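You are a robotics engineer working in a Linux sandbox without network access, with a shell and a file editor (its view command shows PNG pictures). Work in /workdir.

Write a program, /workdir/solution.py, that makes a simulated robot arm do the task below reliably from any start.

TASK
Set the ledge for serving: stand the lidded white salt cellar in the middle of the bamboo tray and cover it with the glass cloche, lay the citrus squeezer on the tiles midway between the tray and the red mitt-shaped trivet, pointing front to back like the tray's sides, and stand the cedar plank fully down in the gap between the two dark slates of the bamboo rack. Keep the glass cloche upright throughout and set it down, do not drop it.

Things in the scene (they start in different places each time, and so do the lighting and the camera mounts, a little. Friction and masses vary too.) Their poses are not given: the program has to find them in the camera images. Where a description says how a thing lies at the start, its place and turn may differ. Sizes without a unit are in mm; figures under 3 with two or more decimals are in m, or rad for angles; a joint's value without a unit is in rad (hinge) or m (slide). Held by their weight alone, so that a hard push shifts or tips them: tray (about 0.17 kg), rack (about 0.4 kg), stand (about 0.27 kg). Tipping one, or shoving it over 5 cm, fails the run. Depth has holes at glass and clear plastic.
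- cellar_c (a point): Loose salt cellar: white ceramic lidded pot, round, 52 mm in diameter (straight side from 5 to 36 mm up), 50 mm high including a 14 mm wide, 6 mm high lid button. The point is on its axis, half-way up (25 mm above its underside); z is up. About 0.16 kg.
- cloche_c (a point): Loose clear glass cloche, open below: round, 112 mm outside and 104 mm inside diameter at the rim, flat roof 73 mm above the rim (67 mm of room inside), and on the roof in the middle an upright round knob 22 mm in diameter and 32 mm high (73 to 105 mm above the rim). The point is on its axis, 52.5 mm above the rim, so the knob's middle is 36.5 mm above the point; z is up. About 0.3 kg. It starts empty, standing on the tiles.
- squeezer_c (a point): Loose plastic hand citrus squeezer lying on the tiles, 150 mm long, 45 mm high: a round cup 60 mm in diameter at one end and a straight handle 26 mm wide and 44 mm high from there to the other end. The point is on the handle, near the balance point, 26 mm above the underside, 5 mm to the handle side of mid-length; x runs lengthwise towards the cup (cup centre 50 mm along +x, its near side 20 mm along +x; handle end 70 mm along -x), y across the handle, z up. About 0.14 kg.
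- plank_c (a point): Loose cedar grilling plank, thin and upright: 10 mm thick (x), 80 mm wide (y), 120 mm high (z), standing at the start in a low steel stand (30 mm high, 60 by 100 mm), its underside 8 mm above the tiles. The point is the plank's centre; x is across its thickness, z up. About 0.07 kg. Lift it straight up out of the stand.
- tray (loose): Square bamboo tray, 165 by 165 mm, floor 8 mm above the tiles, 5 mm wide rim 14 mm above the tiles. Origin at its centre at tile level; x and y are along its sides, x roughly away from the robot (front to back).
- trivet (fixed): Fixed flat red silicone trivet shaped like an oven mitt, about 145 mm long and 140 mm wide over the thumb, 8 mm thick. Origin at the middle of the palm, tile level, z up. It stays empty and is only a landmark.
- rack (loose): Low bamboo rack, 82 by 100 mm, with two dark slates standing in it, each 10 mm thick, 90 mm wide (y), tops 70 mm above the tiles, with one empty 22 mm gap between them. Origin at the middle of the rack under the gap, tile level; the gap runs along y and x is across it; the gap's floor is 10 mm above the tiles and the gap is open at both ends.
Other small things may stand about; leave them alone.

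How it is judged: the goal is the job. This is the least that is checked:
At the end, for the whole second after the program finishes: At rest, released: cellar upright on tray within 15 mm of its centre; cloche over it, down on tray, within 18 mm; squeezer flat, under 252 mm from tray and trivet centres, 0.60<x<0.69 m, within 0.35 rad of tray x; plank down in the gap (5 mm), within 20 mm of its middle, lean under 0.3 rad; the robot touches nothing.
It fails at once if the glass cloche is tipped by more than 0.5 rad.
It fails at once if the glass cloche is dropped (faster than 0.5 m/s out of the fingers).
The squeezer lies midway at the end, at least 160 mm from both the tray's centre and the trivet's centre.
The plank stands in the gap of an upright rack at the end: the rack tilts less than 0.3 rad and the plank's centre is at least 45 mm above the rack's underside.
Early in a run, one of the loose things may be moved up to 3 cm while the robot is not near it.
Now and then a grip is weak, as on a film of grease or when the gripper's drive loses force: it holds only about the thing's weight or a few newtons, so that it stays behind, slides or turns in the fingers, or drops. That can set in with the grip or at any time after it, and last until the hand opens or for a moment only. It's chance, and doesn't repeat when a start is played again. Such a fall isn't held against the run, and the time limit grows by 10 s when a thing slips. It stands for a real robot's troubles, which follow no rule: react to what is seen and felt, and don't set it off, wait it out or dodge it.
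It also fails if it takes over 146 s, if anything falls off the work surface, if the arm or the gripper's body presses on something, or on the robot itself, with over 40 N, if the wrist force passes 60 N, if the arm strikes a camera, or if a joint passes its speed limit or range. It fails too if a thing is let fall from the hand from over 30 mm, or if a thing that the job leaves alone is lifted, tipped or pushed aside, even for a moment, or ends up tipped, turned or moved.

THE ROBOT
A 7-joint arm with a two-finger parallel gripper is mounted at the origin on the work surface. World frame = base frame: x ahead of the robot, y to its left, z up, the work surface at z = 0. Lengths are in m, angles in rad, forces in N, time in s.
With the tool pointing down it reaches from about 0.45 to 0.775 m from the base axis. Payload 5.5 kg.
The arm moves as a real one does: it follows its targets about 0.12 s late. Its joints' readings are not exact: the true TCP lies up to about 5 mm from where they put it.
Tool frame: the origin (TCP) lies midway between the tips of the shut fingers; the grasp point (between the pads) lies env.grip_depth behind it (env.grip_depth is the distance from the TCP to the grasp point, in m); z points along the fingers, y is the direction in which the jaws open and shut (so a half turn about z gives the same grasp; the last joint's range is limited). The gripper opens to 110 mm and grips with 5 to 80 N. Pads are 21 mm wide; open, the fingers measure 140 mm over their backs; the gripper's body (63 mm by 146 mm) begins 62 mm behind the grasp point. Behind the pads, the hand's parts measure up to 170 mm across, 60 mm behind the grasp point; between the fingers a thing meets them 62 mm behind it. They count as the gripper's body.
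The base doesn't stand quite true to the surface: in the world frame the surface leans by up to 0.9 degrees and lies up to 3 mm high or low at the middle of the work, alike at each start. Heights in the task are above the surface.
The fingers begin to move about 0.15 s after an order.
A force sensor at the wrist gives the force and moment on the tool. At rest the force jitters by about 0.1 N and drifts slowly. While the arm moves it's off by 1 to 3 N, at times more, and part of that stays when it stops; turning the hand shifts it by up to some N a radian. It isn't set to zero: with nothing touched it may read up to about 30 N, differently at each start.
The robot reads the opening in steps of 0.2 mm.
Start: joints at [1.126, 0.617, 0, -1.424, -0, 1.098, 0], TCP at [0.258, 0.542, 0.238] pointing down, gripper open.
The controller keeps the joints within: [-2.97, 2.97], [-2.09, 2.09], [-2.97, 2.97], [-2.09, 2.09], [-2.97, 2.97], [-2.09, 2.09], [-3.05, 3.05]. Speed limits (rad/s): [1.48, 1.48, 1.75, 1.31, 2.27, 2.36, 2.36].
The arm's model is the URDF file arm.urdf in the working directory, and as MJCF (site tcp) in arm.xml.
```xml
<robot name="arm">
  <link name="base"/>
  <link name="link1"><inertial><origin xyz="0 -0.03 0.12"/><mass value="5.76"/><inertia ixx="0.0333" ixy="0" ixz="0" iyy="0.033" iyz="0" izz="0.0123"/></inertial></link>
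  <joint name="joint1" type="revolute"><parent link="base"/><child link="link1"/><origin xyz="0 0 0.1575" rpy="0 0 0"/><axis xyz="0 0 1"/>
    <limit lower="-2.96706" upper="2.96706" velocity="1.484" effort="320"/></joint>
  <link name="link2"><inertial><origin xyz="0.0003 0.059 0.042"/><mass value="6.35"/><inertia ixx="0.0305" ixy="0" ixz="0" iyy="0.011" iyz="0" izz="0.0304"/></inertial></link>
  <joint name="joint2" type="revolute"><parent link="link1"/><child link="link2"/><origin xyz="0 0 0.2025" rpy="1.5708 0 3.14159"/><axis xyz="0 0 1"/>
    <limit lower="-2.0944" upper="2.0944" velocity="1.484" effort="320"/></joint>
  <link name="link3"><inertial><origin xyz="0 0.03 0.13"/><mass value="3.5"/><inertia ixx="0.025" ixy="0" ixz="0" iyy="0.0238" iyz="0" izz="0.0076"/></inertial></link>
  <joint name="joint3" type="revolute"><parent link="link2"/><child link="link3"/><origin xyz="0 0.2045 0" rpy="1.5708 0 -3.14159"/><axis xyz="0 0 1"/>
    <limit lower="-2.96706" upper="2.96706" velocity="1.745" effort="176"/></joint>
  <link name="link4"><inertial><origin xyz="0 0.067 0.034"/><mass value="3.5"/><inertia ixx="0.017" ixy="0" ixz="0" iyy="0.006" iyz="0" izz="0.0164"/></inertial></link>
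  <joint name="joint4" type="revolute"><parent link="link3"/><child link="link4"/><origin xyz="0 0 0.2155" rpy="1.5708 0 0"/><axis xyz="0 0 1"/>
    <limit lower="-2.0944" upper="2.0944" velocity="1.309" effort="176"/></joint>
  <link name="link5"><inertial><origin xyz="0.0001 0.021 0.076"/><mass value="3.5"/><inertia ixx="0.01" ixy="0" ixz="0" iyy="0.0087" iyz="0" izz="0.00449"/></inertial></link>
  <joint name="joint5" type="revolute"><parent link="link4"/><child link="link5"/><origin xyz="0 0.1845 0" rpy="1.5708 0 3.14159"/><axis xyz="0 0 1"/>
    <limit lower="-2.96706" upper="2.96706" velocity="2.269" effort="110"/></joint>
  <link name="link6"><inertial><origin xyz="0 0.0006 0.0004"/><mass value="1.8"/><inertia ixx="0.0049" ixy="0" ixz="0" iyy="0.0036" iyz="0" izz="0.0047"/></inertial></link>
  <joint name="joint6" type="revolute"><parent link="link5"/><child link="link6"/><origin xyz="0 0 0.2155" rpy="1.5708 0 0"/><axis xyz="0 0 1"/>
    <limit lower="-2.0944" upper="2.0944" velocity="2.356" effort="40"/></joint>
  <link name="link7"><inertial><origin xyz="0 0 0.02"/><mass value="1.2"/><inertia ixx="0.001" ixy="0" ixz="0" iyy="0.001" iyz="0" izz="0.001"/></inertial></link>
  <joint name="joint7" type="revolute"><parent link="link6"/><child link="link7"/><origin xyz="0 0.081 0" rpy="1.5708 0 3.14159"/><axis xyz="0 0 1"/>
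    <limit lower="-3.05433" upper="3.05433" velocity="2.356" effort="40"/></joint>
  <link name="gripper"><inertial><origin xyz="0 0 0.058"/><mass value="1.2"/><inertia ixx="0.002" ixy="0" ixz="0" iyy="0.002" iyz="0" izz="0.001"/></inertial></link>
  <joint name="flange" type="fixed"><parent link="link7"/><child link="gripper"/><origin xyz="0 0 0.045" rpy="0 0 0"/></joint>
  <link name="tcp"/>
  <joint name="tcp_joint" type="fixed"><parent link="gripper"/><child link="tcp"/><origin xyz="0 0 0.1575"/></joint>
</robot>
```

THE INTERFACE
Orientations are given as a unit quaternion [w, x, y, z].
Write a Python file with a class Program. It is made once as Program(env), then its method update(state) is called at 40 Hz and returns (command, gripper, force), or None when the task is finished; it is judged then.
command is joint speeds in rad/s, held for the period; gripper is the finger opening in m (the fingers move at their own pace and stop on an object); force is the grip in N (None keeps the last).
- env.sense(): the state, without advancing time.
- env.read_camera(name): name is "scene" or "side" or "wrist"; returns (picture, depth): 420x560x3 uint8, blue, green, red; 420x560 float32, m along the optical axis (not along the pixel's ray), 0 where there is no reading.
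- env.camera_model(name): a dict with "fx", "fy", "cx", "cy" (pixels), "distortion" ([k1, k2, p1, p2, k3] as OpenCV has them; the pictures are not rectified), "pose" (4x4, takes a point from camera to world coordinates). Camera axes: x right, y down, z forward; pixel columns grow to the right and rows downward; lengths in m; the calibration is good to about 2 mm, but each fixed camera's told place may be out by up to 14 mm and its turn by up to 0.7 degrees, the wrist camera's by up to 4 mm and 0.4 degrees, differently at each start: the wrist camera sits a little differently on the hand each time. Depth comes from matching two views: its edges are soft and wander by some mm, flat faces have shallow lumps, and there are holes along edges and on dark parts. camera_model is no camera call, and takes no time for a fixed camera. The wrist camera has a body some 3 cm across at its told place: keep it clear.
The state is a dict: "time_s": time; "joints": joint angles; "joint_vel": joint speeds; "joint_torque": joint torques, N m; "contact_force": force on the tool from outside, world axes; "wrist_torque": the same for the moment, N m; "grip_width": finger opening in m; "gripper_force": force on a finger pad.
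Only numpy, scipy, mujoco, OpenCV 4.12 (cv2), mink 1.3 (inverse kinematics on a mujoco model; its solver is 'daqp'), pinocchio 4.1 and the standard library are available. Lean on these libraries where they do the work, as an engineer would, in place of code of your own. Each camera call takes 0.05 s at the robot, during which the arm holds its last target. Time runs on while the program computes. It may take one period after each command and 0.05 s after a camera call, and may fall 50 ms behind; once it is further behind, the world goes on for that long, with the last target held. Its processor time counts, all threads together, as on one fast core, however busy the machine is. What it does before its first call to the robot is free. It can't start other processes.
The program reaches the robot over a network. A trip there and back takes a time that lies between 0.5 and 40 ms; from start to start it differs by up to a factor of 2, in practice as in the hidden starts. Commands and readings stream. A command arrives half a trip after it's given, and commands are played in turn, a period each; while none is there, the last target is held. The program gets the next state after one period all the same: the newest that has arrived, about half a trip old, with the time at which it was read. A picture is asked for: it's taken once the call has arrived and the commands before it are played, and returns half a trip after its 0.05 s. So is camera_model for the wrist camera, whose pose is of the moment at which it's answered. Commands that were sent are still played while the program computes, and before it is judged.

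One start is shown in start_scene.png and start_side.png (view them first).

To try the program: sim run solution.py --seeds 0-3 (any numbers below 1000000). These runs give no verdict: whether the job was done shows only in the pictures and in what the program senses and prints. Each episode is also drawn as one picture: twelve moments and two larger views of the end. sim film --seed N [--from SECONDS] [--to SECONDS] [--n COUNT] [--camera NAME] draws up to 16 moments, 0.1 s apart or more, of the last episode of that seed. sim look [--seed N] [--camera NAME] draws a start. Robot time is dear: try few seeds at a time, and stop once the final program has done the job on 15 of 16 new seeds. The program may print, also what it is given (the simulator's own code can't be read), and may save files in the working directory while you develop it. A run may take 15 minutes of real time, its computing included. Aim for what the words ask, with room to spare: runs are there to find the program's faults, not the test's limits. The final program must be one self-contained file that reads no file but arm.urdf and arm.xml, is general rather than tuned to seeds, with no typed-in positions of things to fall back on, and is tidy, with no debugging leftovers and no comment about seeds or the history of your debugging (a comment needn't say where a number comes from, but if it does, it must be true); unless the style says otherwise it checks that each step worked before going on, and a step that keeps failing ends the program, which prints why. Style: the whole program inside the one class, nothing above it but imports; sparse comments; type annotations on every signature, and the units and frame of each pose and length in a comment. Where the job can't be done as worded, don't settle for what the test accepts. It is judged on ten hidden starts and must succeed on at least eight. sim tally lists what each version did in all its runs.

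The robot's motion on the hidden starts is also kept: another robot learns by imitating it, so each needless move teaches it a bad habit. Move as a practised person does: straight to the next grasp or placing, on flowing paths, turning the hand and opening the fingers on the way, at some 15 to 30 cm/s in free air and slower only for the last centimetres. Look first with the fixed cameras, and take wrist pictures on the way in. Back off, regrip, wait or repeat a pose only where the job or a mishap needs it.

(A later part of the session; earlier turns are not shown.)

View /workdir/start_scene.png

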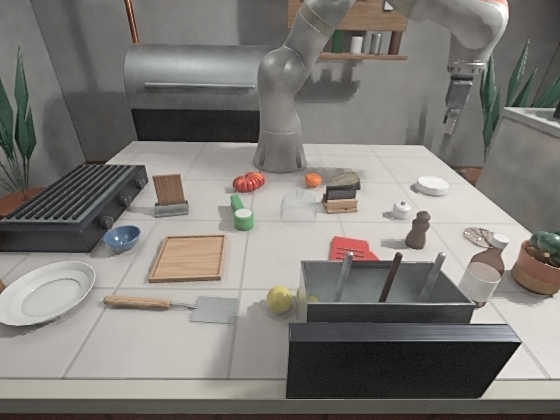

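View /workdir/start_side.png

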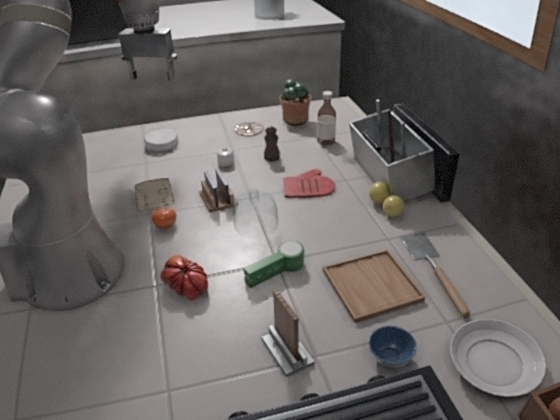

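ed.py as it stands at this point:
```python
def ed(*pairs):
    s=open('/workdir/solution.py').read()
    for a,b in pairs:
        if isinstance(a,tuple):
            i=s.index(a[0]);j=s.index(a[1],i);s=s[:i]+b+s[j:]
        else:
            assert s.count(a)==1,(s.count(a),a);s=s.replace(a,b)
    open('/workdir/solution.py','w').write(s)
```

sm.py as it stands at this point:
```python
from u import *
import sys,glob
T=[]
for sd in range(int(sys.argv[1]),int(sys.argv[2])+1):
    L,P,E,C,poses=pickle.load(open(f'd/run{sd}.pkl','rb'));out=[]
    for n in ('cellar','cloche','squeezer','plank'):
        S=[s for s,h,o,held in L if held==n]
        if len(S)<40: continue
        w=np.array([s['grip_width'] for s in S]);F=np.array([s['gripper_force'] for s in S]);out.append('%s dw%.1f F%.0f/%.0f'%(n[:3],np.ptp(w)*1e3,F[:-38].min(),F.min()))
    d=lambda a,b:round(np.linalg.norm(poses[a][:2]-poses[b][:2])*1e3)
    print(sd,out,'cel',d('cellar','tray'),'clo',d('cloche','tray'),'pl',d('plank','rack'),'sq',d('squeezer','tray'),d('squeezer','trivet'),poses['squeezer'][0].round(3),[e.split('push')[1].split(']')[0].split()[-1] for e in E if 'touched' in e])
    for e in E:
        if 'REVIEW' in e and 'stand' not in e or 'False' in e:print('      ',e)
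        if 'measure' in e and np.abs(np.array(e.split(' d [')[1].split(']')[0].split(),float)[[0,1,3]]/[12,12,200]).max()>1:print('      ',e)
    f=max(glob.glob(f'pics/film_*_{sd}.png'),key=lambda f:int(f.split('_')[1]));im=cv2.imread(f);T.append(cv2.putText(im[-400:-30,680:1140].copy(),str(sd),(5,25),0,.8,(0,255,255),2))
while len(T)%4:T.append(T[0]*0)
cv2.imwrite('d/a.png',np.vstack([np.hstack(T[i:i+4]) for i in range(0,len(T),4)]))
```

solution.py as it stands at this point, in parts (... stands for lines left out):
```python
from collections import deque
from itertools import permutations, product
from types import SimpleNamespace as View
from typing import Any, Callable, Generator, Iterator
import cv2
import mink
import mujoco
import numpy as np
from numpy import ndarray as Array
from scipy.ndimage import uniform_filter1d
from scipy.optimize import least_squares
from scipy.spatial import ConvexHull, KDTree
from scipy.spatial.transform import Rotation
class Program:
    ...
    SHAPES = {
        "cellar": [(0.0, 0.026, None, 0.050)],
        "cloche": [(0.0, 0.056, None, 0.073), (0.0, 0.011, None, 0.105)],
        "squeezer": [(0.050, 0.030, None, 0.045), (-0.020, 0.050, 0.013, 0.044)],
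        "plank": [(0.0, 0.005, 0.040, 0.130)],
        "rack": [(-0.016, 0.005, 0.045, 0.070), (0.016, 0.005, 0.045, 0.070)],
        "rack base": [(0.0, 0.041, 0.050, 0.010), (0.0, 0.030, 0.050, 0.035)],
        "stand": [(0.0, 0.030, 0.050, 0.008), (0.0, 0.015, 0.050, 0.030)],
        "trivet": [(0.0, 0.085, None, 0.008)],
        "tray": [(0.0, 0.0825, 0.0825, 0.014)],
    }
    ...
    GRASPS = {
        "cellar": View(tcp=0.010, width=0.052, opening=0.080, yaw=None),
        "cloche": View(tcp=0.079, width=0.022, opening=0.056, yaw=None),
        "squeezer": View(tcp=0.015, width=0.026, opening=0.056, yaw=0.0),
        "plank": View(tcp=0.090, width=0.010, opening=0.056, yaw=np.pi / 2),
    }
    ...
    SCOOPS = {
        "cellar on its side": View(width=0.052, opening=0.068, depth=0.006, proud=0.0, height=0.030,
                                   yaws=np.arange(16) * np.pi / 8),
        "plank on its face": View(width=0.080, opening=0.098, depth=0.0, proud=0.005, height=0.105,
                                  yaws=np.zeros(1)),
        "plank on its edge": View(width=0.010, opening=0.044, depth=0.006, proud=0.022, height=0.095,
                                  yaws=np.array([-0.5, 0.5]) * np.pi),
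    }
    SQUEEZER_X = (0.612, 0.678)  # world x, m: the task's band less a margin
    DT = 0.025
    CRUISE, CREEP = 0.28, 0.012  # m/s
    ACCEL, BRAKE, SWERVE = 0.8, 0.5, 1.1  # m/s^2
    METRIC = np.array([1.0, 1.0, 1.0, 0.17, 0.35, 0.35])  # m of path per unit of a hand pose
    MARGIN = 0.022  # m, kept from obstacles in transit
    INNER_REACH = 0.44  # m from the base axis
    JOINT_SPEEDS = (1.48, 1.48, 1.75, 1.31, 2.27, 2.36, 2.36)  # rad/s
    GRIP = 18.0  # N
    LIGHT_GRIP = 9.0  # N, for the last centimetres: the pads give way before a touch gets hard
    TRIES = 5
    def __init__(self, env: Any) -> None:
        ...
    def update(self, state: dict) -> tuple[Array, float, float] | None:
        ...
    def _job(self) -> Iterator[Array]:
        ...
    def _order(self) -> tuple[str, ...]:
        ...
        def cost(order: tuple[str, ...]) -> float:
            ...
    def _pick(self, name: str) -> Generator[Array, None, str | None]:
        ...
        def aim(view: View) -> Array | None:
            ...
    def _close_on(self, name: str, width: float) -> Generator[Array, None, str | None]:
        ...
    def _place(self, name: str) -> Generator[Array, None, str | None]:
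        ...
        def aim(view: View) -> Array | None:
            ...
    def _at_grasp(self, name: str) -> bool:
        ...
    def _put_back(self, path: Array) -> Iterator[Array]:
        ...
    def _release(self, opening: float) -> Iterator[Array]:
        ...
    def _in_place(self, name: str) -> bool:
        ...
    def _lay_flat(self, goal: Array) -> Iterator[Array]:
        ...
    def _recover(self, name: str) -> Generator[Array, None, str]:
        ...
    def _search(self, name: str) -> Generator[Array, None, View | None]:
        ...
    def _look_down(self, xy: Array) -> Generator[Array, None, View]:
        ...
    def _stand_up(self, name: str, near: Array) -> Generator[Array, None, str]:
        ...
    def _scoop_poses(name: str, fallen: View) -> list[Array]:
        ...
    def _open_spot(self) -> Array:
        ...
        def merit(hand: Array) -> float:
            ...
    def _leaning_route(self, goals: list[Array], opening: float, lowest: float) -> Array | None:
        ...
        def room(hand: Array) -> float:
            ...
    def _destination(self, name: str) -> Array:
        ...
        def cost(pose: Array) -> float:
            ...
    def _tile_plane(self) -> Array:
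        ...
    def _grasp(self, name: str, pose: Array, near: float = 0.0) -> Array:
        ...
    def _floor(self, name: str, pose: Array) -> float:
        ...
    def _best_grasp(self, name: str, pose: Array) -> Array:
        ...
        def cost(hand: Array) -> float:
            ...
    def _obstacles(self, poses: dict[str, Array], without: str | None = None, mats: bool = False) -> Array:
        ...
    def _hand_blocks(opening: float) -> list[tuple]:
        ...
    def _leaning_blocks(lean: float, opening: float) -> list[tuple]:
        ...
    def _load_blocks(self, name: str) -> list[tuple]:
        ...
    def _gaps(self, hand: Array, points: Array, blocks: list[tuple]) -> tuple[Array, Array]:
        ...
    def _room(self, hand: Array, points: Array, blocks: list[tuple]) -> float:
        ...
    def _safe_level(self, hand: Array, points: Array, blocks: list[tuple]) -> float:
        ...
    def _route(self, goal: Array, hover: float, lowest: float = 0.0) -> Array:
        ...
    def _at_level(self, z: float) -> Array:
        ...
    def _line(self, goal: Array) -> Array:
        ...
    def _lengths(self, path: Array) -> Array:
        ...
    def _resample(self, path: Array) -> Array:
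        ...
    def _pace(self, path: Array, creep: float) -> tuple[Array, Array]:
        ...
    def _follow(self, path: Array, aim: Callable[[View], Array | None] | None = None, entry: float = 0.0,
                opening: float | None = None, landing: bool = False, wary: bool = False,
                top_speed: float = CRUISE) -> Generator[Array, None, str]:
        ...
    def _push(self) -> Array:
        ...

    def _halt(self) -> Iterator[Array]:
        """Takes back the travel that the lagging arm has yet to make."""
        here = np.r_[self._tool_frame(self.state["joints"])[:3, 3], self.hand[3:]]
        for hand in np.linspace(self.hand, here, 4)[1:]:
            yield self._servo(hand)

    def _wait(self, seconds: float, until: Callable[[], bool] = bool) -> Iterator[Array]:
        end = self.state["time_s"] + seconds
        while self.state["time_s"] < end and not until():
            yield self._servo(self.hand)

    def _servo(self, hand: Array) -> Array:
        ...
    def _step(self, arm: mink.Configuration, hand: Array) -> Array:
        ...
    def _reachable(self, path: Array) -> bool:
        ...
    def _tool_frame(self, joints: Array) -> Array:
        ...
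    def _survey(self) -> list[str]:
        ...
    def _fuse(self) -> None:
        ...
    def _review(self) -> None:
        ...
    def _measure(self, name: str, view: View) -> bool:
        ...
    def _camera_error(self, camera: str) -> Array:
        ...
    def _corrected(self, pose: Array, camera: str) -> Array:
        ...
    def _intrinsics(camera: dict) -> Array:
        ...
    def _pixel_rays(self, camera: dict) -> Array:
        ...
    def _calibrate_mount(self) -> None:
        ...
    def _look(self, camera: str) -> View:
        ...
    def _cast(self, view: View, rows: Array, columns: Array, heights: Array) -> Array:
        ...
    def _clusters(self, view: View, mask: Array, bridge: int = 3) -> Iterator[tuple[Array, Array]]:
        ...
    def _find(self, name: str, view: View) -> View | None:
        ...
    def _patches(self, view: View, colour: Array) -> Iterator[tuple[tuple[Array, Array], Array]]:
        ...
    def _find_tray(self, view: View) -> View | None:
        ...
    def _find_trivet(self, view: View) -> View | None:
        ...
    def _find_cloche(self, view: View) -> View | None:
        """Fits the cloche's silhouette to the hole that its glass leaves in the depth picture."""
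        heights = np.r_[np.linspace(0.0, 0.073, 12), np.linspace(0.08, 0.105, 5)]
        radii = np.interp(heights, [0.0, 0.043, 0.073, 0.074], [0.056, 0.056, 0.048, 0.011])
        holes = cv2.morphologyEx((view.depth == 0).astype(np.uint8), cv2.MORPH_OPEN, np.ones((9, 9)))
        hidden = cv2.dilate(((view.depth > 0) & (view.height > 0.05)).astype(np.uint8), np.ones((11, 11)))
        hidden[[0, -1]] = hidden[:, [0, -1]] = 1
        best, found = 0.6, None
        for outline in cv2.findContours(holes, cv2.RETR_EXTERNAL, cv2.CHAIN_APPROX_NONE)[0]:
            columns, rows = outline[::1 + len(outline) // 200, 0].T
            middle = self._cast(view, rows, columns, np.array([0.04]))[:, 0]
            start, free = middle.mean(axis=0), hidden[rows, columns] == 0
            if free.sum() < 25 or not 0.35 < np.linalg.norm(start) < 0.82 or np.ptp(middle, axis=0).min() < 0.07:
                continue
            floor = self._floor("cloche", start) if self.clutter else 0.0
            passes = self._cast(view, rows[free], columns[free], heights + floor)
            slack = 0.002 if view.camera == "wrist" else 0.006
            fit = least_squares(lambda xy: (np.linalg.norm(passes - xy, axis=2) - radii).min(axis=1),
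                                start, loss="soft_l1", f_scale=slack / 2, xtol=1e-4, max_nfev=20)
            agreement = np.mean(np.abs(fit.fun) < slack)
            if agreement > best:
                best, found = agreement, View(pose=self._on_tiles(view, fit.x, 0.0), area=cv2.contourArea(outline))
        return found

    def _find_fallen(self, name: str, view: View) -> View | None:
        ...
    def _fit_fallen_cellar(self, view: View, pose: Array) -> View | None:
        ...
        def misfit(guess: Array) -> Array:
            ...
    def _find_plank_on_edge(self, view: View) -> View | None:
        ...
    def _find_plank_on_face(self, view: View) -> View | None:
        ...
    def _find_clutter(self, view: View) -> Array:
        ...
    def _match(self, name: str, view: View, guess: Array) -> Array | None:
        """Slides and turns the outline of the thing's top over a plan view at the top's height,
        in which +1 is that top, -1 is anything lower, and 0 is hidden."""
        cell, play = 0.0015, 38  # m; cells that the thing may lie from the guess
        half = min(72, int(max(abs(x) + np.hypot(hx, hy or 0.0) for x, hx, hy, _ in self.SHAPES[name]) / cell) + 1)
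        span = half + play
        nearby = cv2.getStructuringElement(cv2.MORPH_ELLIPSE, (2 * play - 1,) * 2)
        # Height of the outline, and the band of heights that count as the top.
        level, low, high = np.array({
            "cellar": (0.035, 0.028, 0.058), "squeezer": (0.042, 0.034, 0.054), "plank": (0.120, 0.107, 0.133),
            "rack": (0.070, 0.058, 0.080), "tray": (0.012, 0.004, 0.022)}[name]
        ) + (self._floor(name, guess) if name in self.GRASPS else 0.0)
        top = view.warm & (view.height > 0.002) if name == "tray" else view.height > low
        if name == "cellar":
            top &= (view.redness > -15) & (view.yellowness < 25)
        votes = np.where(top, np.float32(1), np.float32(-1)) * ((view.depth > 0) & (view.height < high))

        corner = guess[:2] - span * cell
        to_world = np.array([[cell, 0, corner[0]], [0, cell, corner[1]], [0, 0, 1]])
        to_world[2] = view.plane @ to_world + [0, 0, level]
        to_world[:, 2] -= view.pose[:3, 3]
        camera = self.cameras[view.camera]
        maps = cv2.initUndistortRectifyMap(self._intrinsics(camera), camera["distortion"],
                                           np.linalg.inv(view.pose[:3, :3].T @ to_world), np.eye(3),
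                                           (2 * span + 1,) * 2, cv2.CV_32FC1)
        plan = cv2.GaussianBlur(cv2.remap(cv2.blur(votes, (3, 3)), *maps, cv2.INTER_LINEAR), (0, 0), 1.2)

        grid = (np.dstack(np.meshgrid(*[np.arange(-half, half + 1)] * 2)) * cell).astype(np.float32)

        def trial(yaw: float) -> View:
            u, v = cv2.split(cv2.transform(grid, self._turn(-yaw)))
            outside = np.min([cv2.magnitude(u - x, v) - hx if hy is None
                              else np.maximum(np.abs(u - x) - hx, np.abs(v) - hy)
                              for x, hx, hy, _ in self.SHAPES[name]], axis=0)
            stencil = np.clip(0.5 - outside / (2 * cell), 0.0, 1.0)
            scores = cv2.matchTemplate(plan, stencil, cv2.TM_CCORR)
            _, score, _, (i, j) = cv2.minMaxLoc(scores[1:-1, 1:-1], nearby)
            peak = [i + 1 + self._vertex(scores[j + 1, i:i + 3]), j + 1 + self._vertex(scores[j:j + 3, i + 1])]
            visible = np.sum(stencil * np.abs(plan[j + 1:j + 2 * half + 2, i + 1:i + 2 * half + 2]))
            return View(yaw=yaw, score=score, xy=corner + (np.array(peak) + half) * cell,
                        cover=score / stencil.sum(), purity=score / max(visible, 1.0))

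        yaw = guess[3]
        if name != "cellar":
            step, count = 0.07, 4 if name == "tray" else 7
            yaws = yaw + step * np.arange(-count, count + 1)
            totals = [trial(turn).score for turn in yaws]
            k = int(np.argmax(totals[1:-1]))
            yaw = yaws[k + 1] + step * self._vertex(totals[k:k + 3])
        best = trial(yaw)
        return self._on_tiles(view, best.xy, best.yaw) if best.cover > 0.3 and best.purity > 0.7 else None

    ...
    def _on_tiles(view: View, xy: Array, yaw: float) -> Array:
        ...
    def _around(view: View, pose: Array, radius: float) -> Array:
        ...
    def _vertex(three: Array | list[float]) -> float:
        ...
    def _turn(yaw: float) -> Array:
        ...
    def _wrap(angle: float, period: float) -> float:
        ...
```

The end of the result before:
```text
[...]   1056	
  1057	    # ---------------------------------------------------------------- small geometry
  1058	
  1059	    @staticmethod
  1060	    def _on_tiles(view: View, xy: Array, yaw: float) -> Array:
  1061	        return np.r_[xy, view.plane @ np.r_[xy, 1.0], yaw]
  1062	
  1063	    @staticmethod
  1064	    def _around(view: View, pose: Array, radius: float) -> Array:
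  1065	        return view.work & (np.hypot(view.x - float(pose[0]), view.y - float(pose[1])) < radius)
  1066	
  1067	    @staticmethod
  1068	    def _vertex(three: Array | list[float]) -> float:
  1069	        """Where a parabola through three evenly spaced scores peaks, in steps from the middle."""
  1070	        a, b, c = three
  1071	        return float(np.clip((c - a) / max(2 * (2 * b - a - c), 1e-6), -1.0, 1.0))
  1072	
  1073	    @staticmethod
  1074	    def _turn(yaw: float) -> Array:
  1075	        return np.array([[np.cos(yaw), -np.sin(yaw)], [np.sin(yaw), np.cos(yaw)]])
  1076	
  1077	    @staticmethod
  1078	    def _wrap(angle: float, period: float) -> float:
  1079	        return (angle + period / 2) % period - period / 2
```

```bash
cd /workdir; sed -i 's/\bView\b/Record/g' solution.py; python - <<'E'
from ed import ed
ed(('Callable[[], bool] = bool)','Callable[[], bool] = lambda: False)'),
('''        heights = np.r_[np.linspace(0.0, 0.073, 12)''','''        # Its outside radius at each height above the rim, m.
        heights = np.r_[np.linspace(0.0, 0.073, 12)'''),
('that count as the top.','that count as the top, m.'),
('''    def _find_clutter(self, view: Record) -> Array:
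''','''    def _find_clutter(self, view: Record) -> Array:
        """World [x, y, height], one point per square cm, of what stands outside each thing's radius."""
'''),
('''    def _find_plank_on_face(self, view: Record) -> Record | None:
''','''    def _find_plank_on_face(self, view: Record) -> Record | None:
        """A flat wooden rectangle of the plank's size, outside the half sides of tray and rack."""
'''),
('''            own = (np.linalg.norm(points[:, :2] - pose[:2], axis=1) < radius) \\
                & (points[:, 2] < self.SHAPES[name][0][3] + 0.012)
            points = points[~own]
''','''            outside = np.linalg.norm(points[:, :2] - pose[:2], axis=1) >= radius
            points = points[outside | (points[:, 2] >= self.SHAPES[name][0][3] + 0.012)]
'''),
('    DT = 0.025\n','    DT = 0.025  # s\n'))
E
awk 'length>120{print FNR": "length}' solution.py; python -m pyflakes solution.py 2>&1 | head -5
cat > ends.py <<'E'
import cv2,glob,sys,numpy as np
T=[]
for sd in range(int(sys.argv[1]),int(sys.argv[2])+1):
    im=cv2.imread(max(glob.glob(f'pics/film_*_{sd}.png'),key=lambda f:int(f.split('_')[1])))[-450:];T.append(cv2.putText(im.copy(),str(sd),(500,30),0,.9,(0,255,255),2))
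cv2.imwrite('d/a.png',cv2.resize(np.vstack([np.hstack(T[i:i+2]) for i in range(0,len(T),2)]),None,fx=.85,fy=.85,interpolation=3))
E
sim run solution.py --seeds 100-107 | grep -v -E "drawn|printed"; python ends.py 100 107
```

View /workdir/d/a.png

```text
seed 100: ran (25.41 s, 0.21 s of it while the program computed)
  peaks (forces smoothed over 0.04 s; joint_speed as a share of its limit): {'wrist_N': 15.75, 'joint_speed': 0.66}
    The ledge is set
seed 101: ran (26.64 s, 0.22 s of it while the program computed)
  peaks (forces smoothed over 0.04 s; joint_speed as a share of its limit): {'wrist_N': 16.06, 'joint_speed': 0.66}
    The ledge is set
seed 102: ran (25.32 s, 0.32 s of it while the program computed)
  peaks (forces smoothed over 0.04 s; joint_speed as a share of its limit): {'wrist_N': 17.34, 'joint_speed': 0.59}
    The ledge is set
seed 103: ran (24.68 s, 0.31 s of it while the program computed)
  peaks (forces smoothed over 0.04 s; joint_speed as a share of its limit): {'wrist_N': 16.75, 'joint_speed': 0.59}
    The ledge is set
seed 104: ran (26.15 s, 0.32 s of it while the program computed)
  peaks (forces smoothed over 0.04 s; joint_speed as a share of its limit): {'wrist_N': 16.09, 'joint_speed': 0.72}
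    The ledge is set
seed 105: ran (26.51 s, 0.46 s of it while the program computed)
  peaks (forces smoothed over 0.04 s; joint_speed as a share of its limit): {'wrist_N': 14.88, 'joint_speed': 0.54}
    The ledge is set
seed 106: ran (25.92 s, 0.25 s of it while the program computed)
  peaks (forces smoothed over 0.04 s; joint_speed as a share of its limit): {'wrist_N': 15.7, 'joint_speed': 0.64}
    The ledge is set
seed 107: ran (26.72 s, 0.23 s of it while the program computed)
  peaks (forces smoothed over 0.04 s; joint_speed as a share of its limit): {'wrist_N': 16.64, 'joint_speed': 0.69}
    The ledge is set
8 run
```

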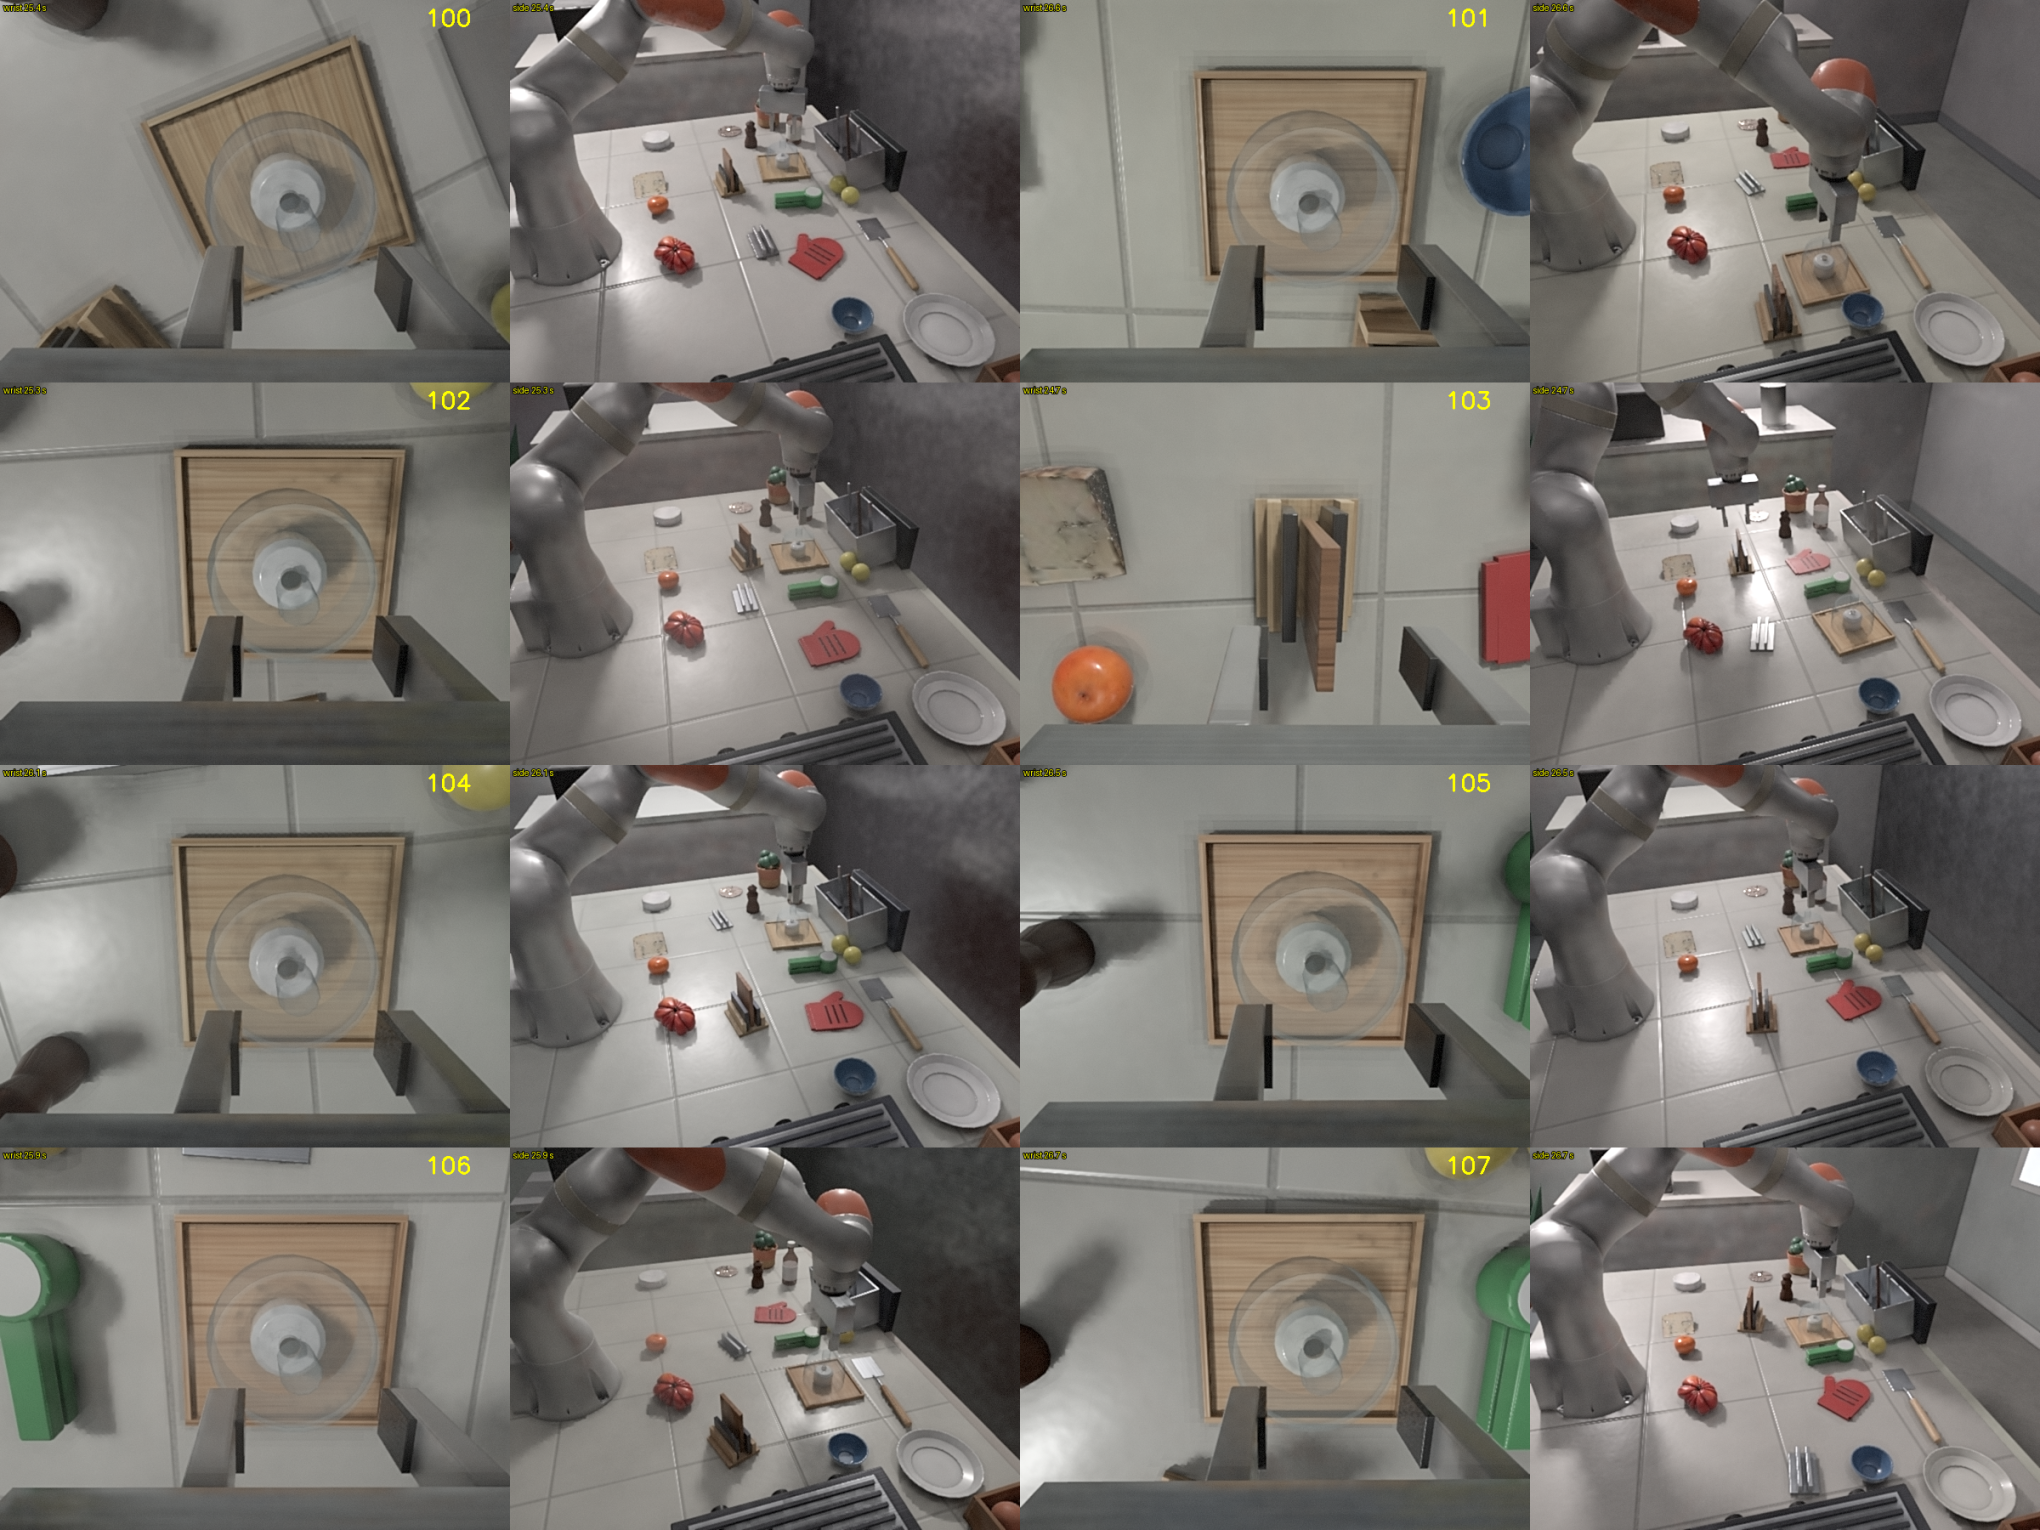

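```bash
cd /workdir; sim run solution.py --seeds 108-115 | grep -v -E "drawn|printed"; python ends.py 108 115; sim tally | tail -25
```

View /workdir/d/a.png

```text
seed 108: ran (24.34 s, 0.43 s of it while the program computed)
  peaks (forces smoothed over 0.04 s; joint_speed as a share of its limit): {'wrist_N': 16.24, 'joint_speed': 0.7}
    The ledge is set
seed 109: ran (31.46 s, 0.42 s of it while the program computed)
  peaks (forces smoothed over 0.04 s; joint_speed as a share of its limit): {'wrist_N': 16.71, 'joint_speed': 0.73}
    4.5 s: plank: the grip went weak
    24.3 s: cloche: slipped in the fingers
    The ledge is set
seed 110: ran (24.48 s, 0.18 s of it while the program computed)
  peaks (forces smoothed over 0.04 s; joint_speed as a share of its limit): {'wrist_N': 16.03, 'joint_speed': 0.77}
    The ledge is set
seed 111: ran (27.12 s, 0.18 s of it while the program computed)
  peaks (forces smoothed over 0.04 s; joint_speed as a share of its limit): {'wrist_N': 16.71, 'joint_speed': 0.81}
    The ledge is set
seed 112: ran (24.21 s, 0.41 s of it while the program computed)
  peaks (forces smoothed over 0.04 s; joint_speed as a share of its limit): {'wrist_N': 17.46, 'joint_speed': 0.59}
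    The ledge is set
seed 113: ran (25.84 s, 0.3 s of it while the program computed)
  peaks (forces smoothed over 0.04 s; joint_speed as a share of its limit): {'wrist_N': 15.92, 'joint_speed': 0.73}
    The ledge is set
seed 114: ran (25.92 s, 0.3 s of it while the program computed)
  peaks (forces smoothed over 0.04 s; joint_speed as a share of its limit): {'wrist_N': 14.74, 'joint_speed': 0.69}
    The ledge is set
seed 115: ran (26.56 s, 0.32 s of it while the program computed)
  peaks (forces smoothed over 0.04 s; joint_speed as a share of its limit): {'wrist_N': 16.79, 'joint_speed': 0.7}
    The ledge is set
8 run
version 1, cap.py: 16 runs, on seeds 0-15; peak wrist force 0 N, highest fall 0 mm, largest shift of a thing to be left alone 0 mm
version 2, tour.py: 1 runs, on seeds 0; peak wrist force 3 N, highest fall 0 mm, largest shift of a thing to be left alone 0 mm
version 3, dev.py: 1 runs, on seeds 0; peak wrist force 42 N, highest fall 0 mm, largest shift of a thing to be left alone 5 mm
version 4, dev.py: 6 runs, on seeds 1-6; peak wrist force 19 N, highest fall 0 mm, largest shift of a thing to be left alone 6 mm
version 5, dev.py: 10 runs, on seeds 6-15; peak wrist force 18 N, highest fall 0 mm, largest shift of a thing to be left alone 5 mm
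version 6, dev.py: 5 runs, on seeds 2-4,7-8; peak wrist force 19 N, highest fall 85 mm, largest shift of a thing to be left alone 5 mm
version 7, dev.py: 4 runs, on seeds 2-5; peak wrist force 16 N, highest fall 70 mm, largest shift of a thing to be left alone 3 mm
version 8, dev.py: 4 runs, on seeds 2-5; peak wrist force 76 N, highest fall 81 mm, largest shift of a thing to be left alone 1 mm
version 9, dev.py: 4 runs, on seeds 2-5; peak wrist force 17 N, highest fall 83 mm, largest shift of a thing to be left alone 3 mm
version 10, dev.py: 3 runs, on seeds 4,10-11; peak wrist force 16 N, highest fall 65 mm, largest shift of a thing to be left alone 3 mm
version 11, dev.py: 1 runs, on seeds 12; peak wrist force 18 N, highest fall 0 mm, largest shift of a thing to be left alone 2 mm
version 12, solution.py as it stands: 16 runs, on seeds 100-115; peak wrist force 18 N, highest fall 0 mm, largest shift of a thing to be left alone 6 mm
```

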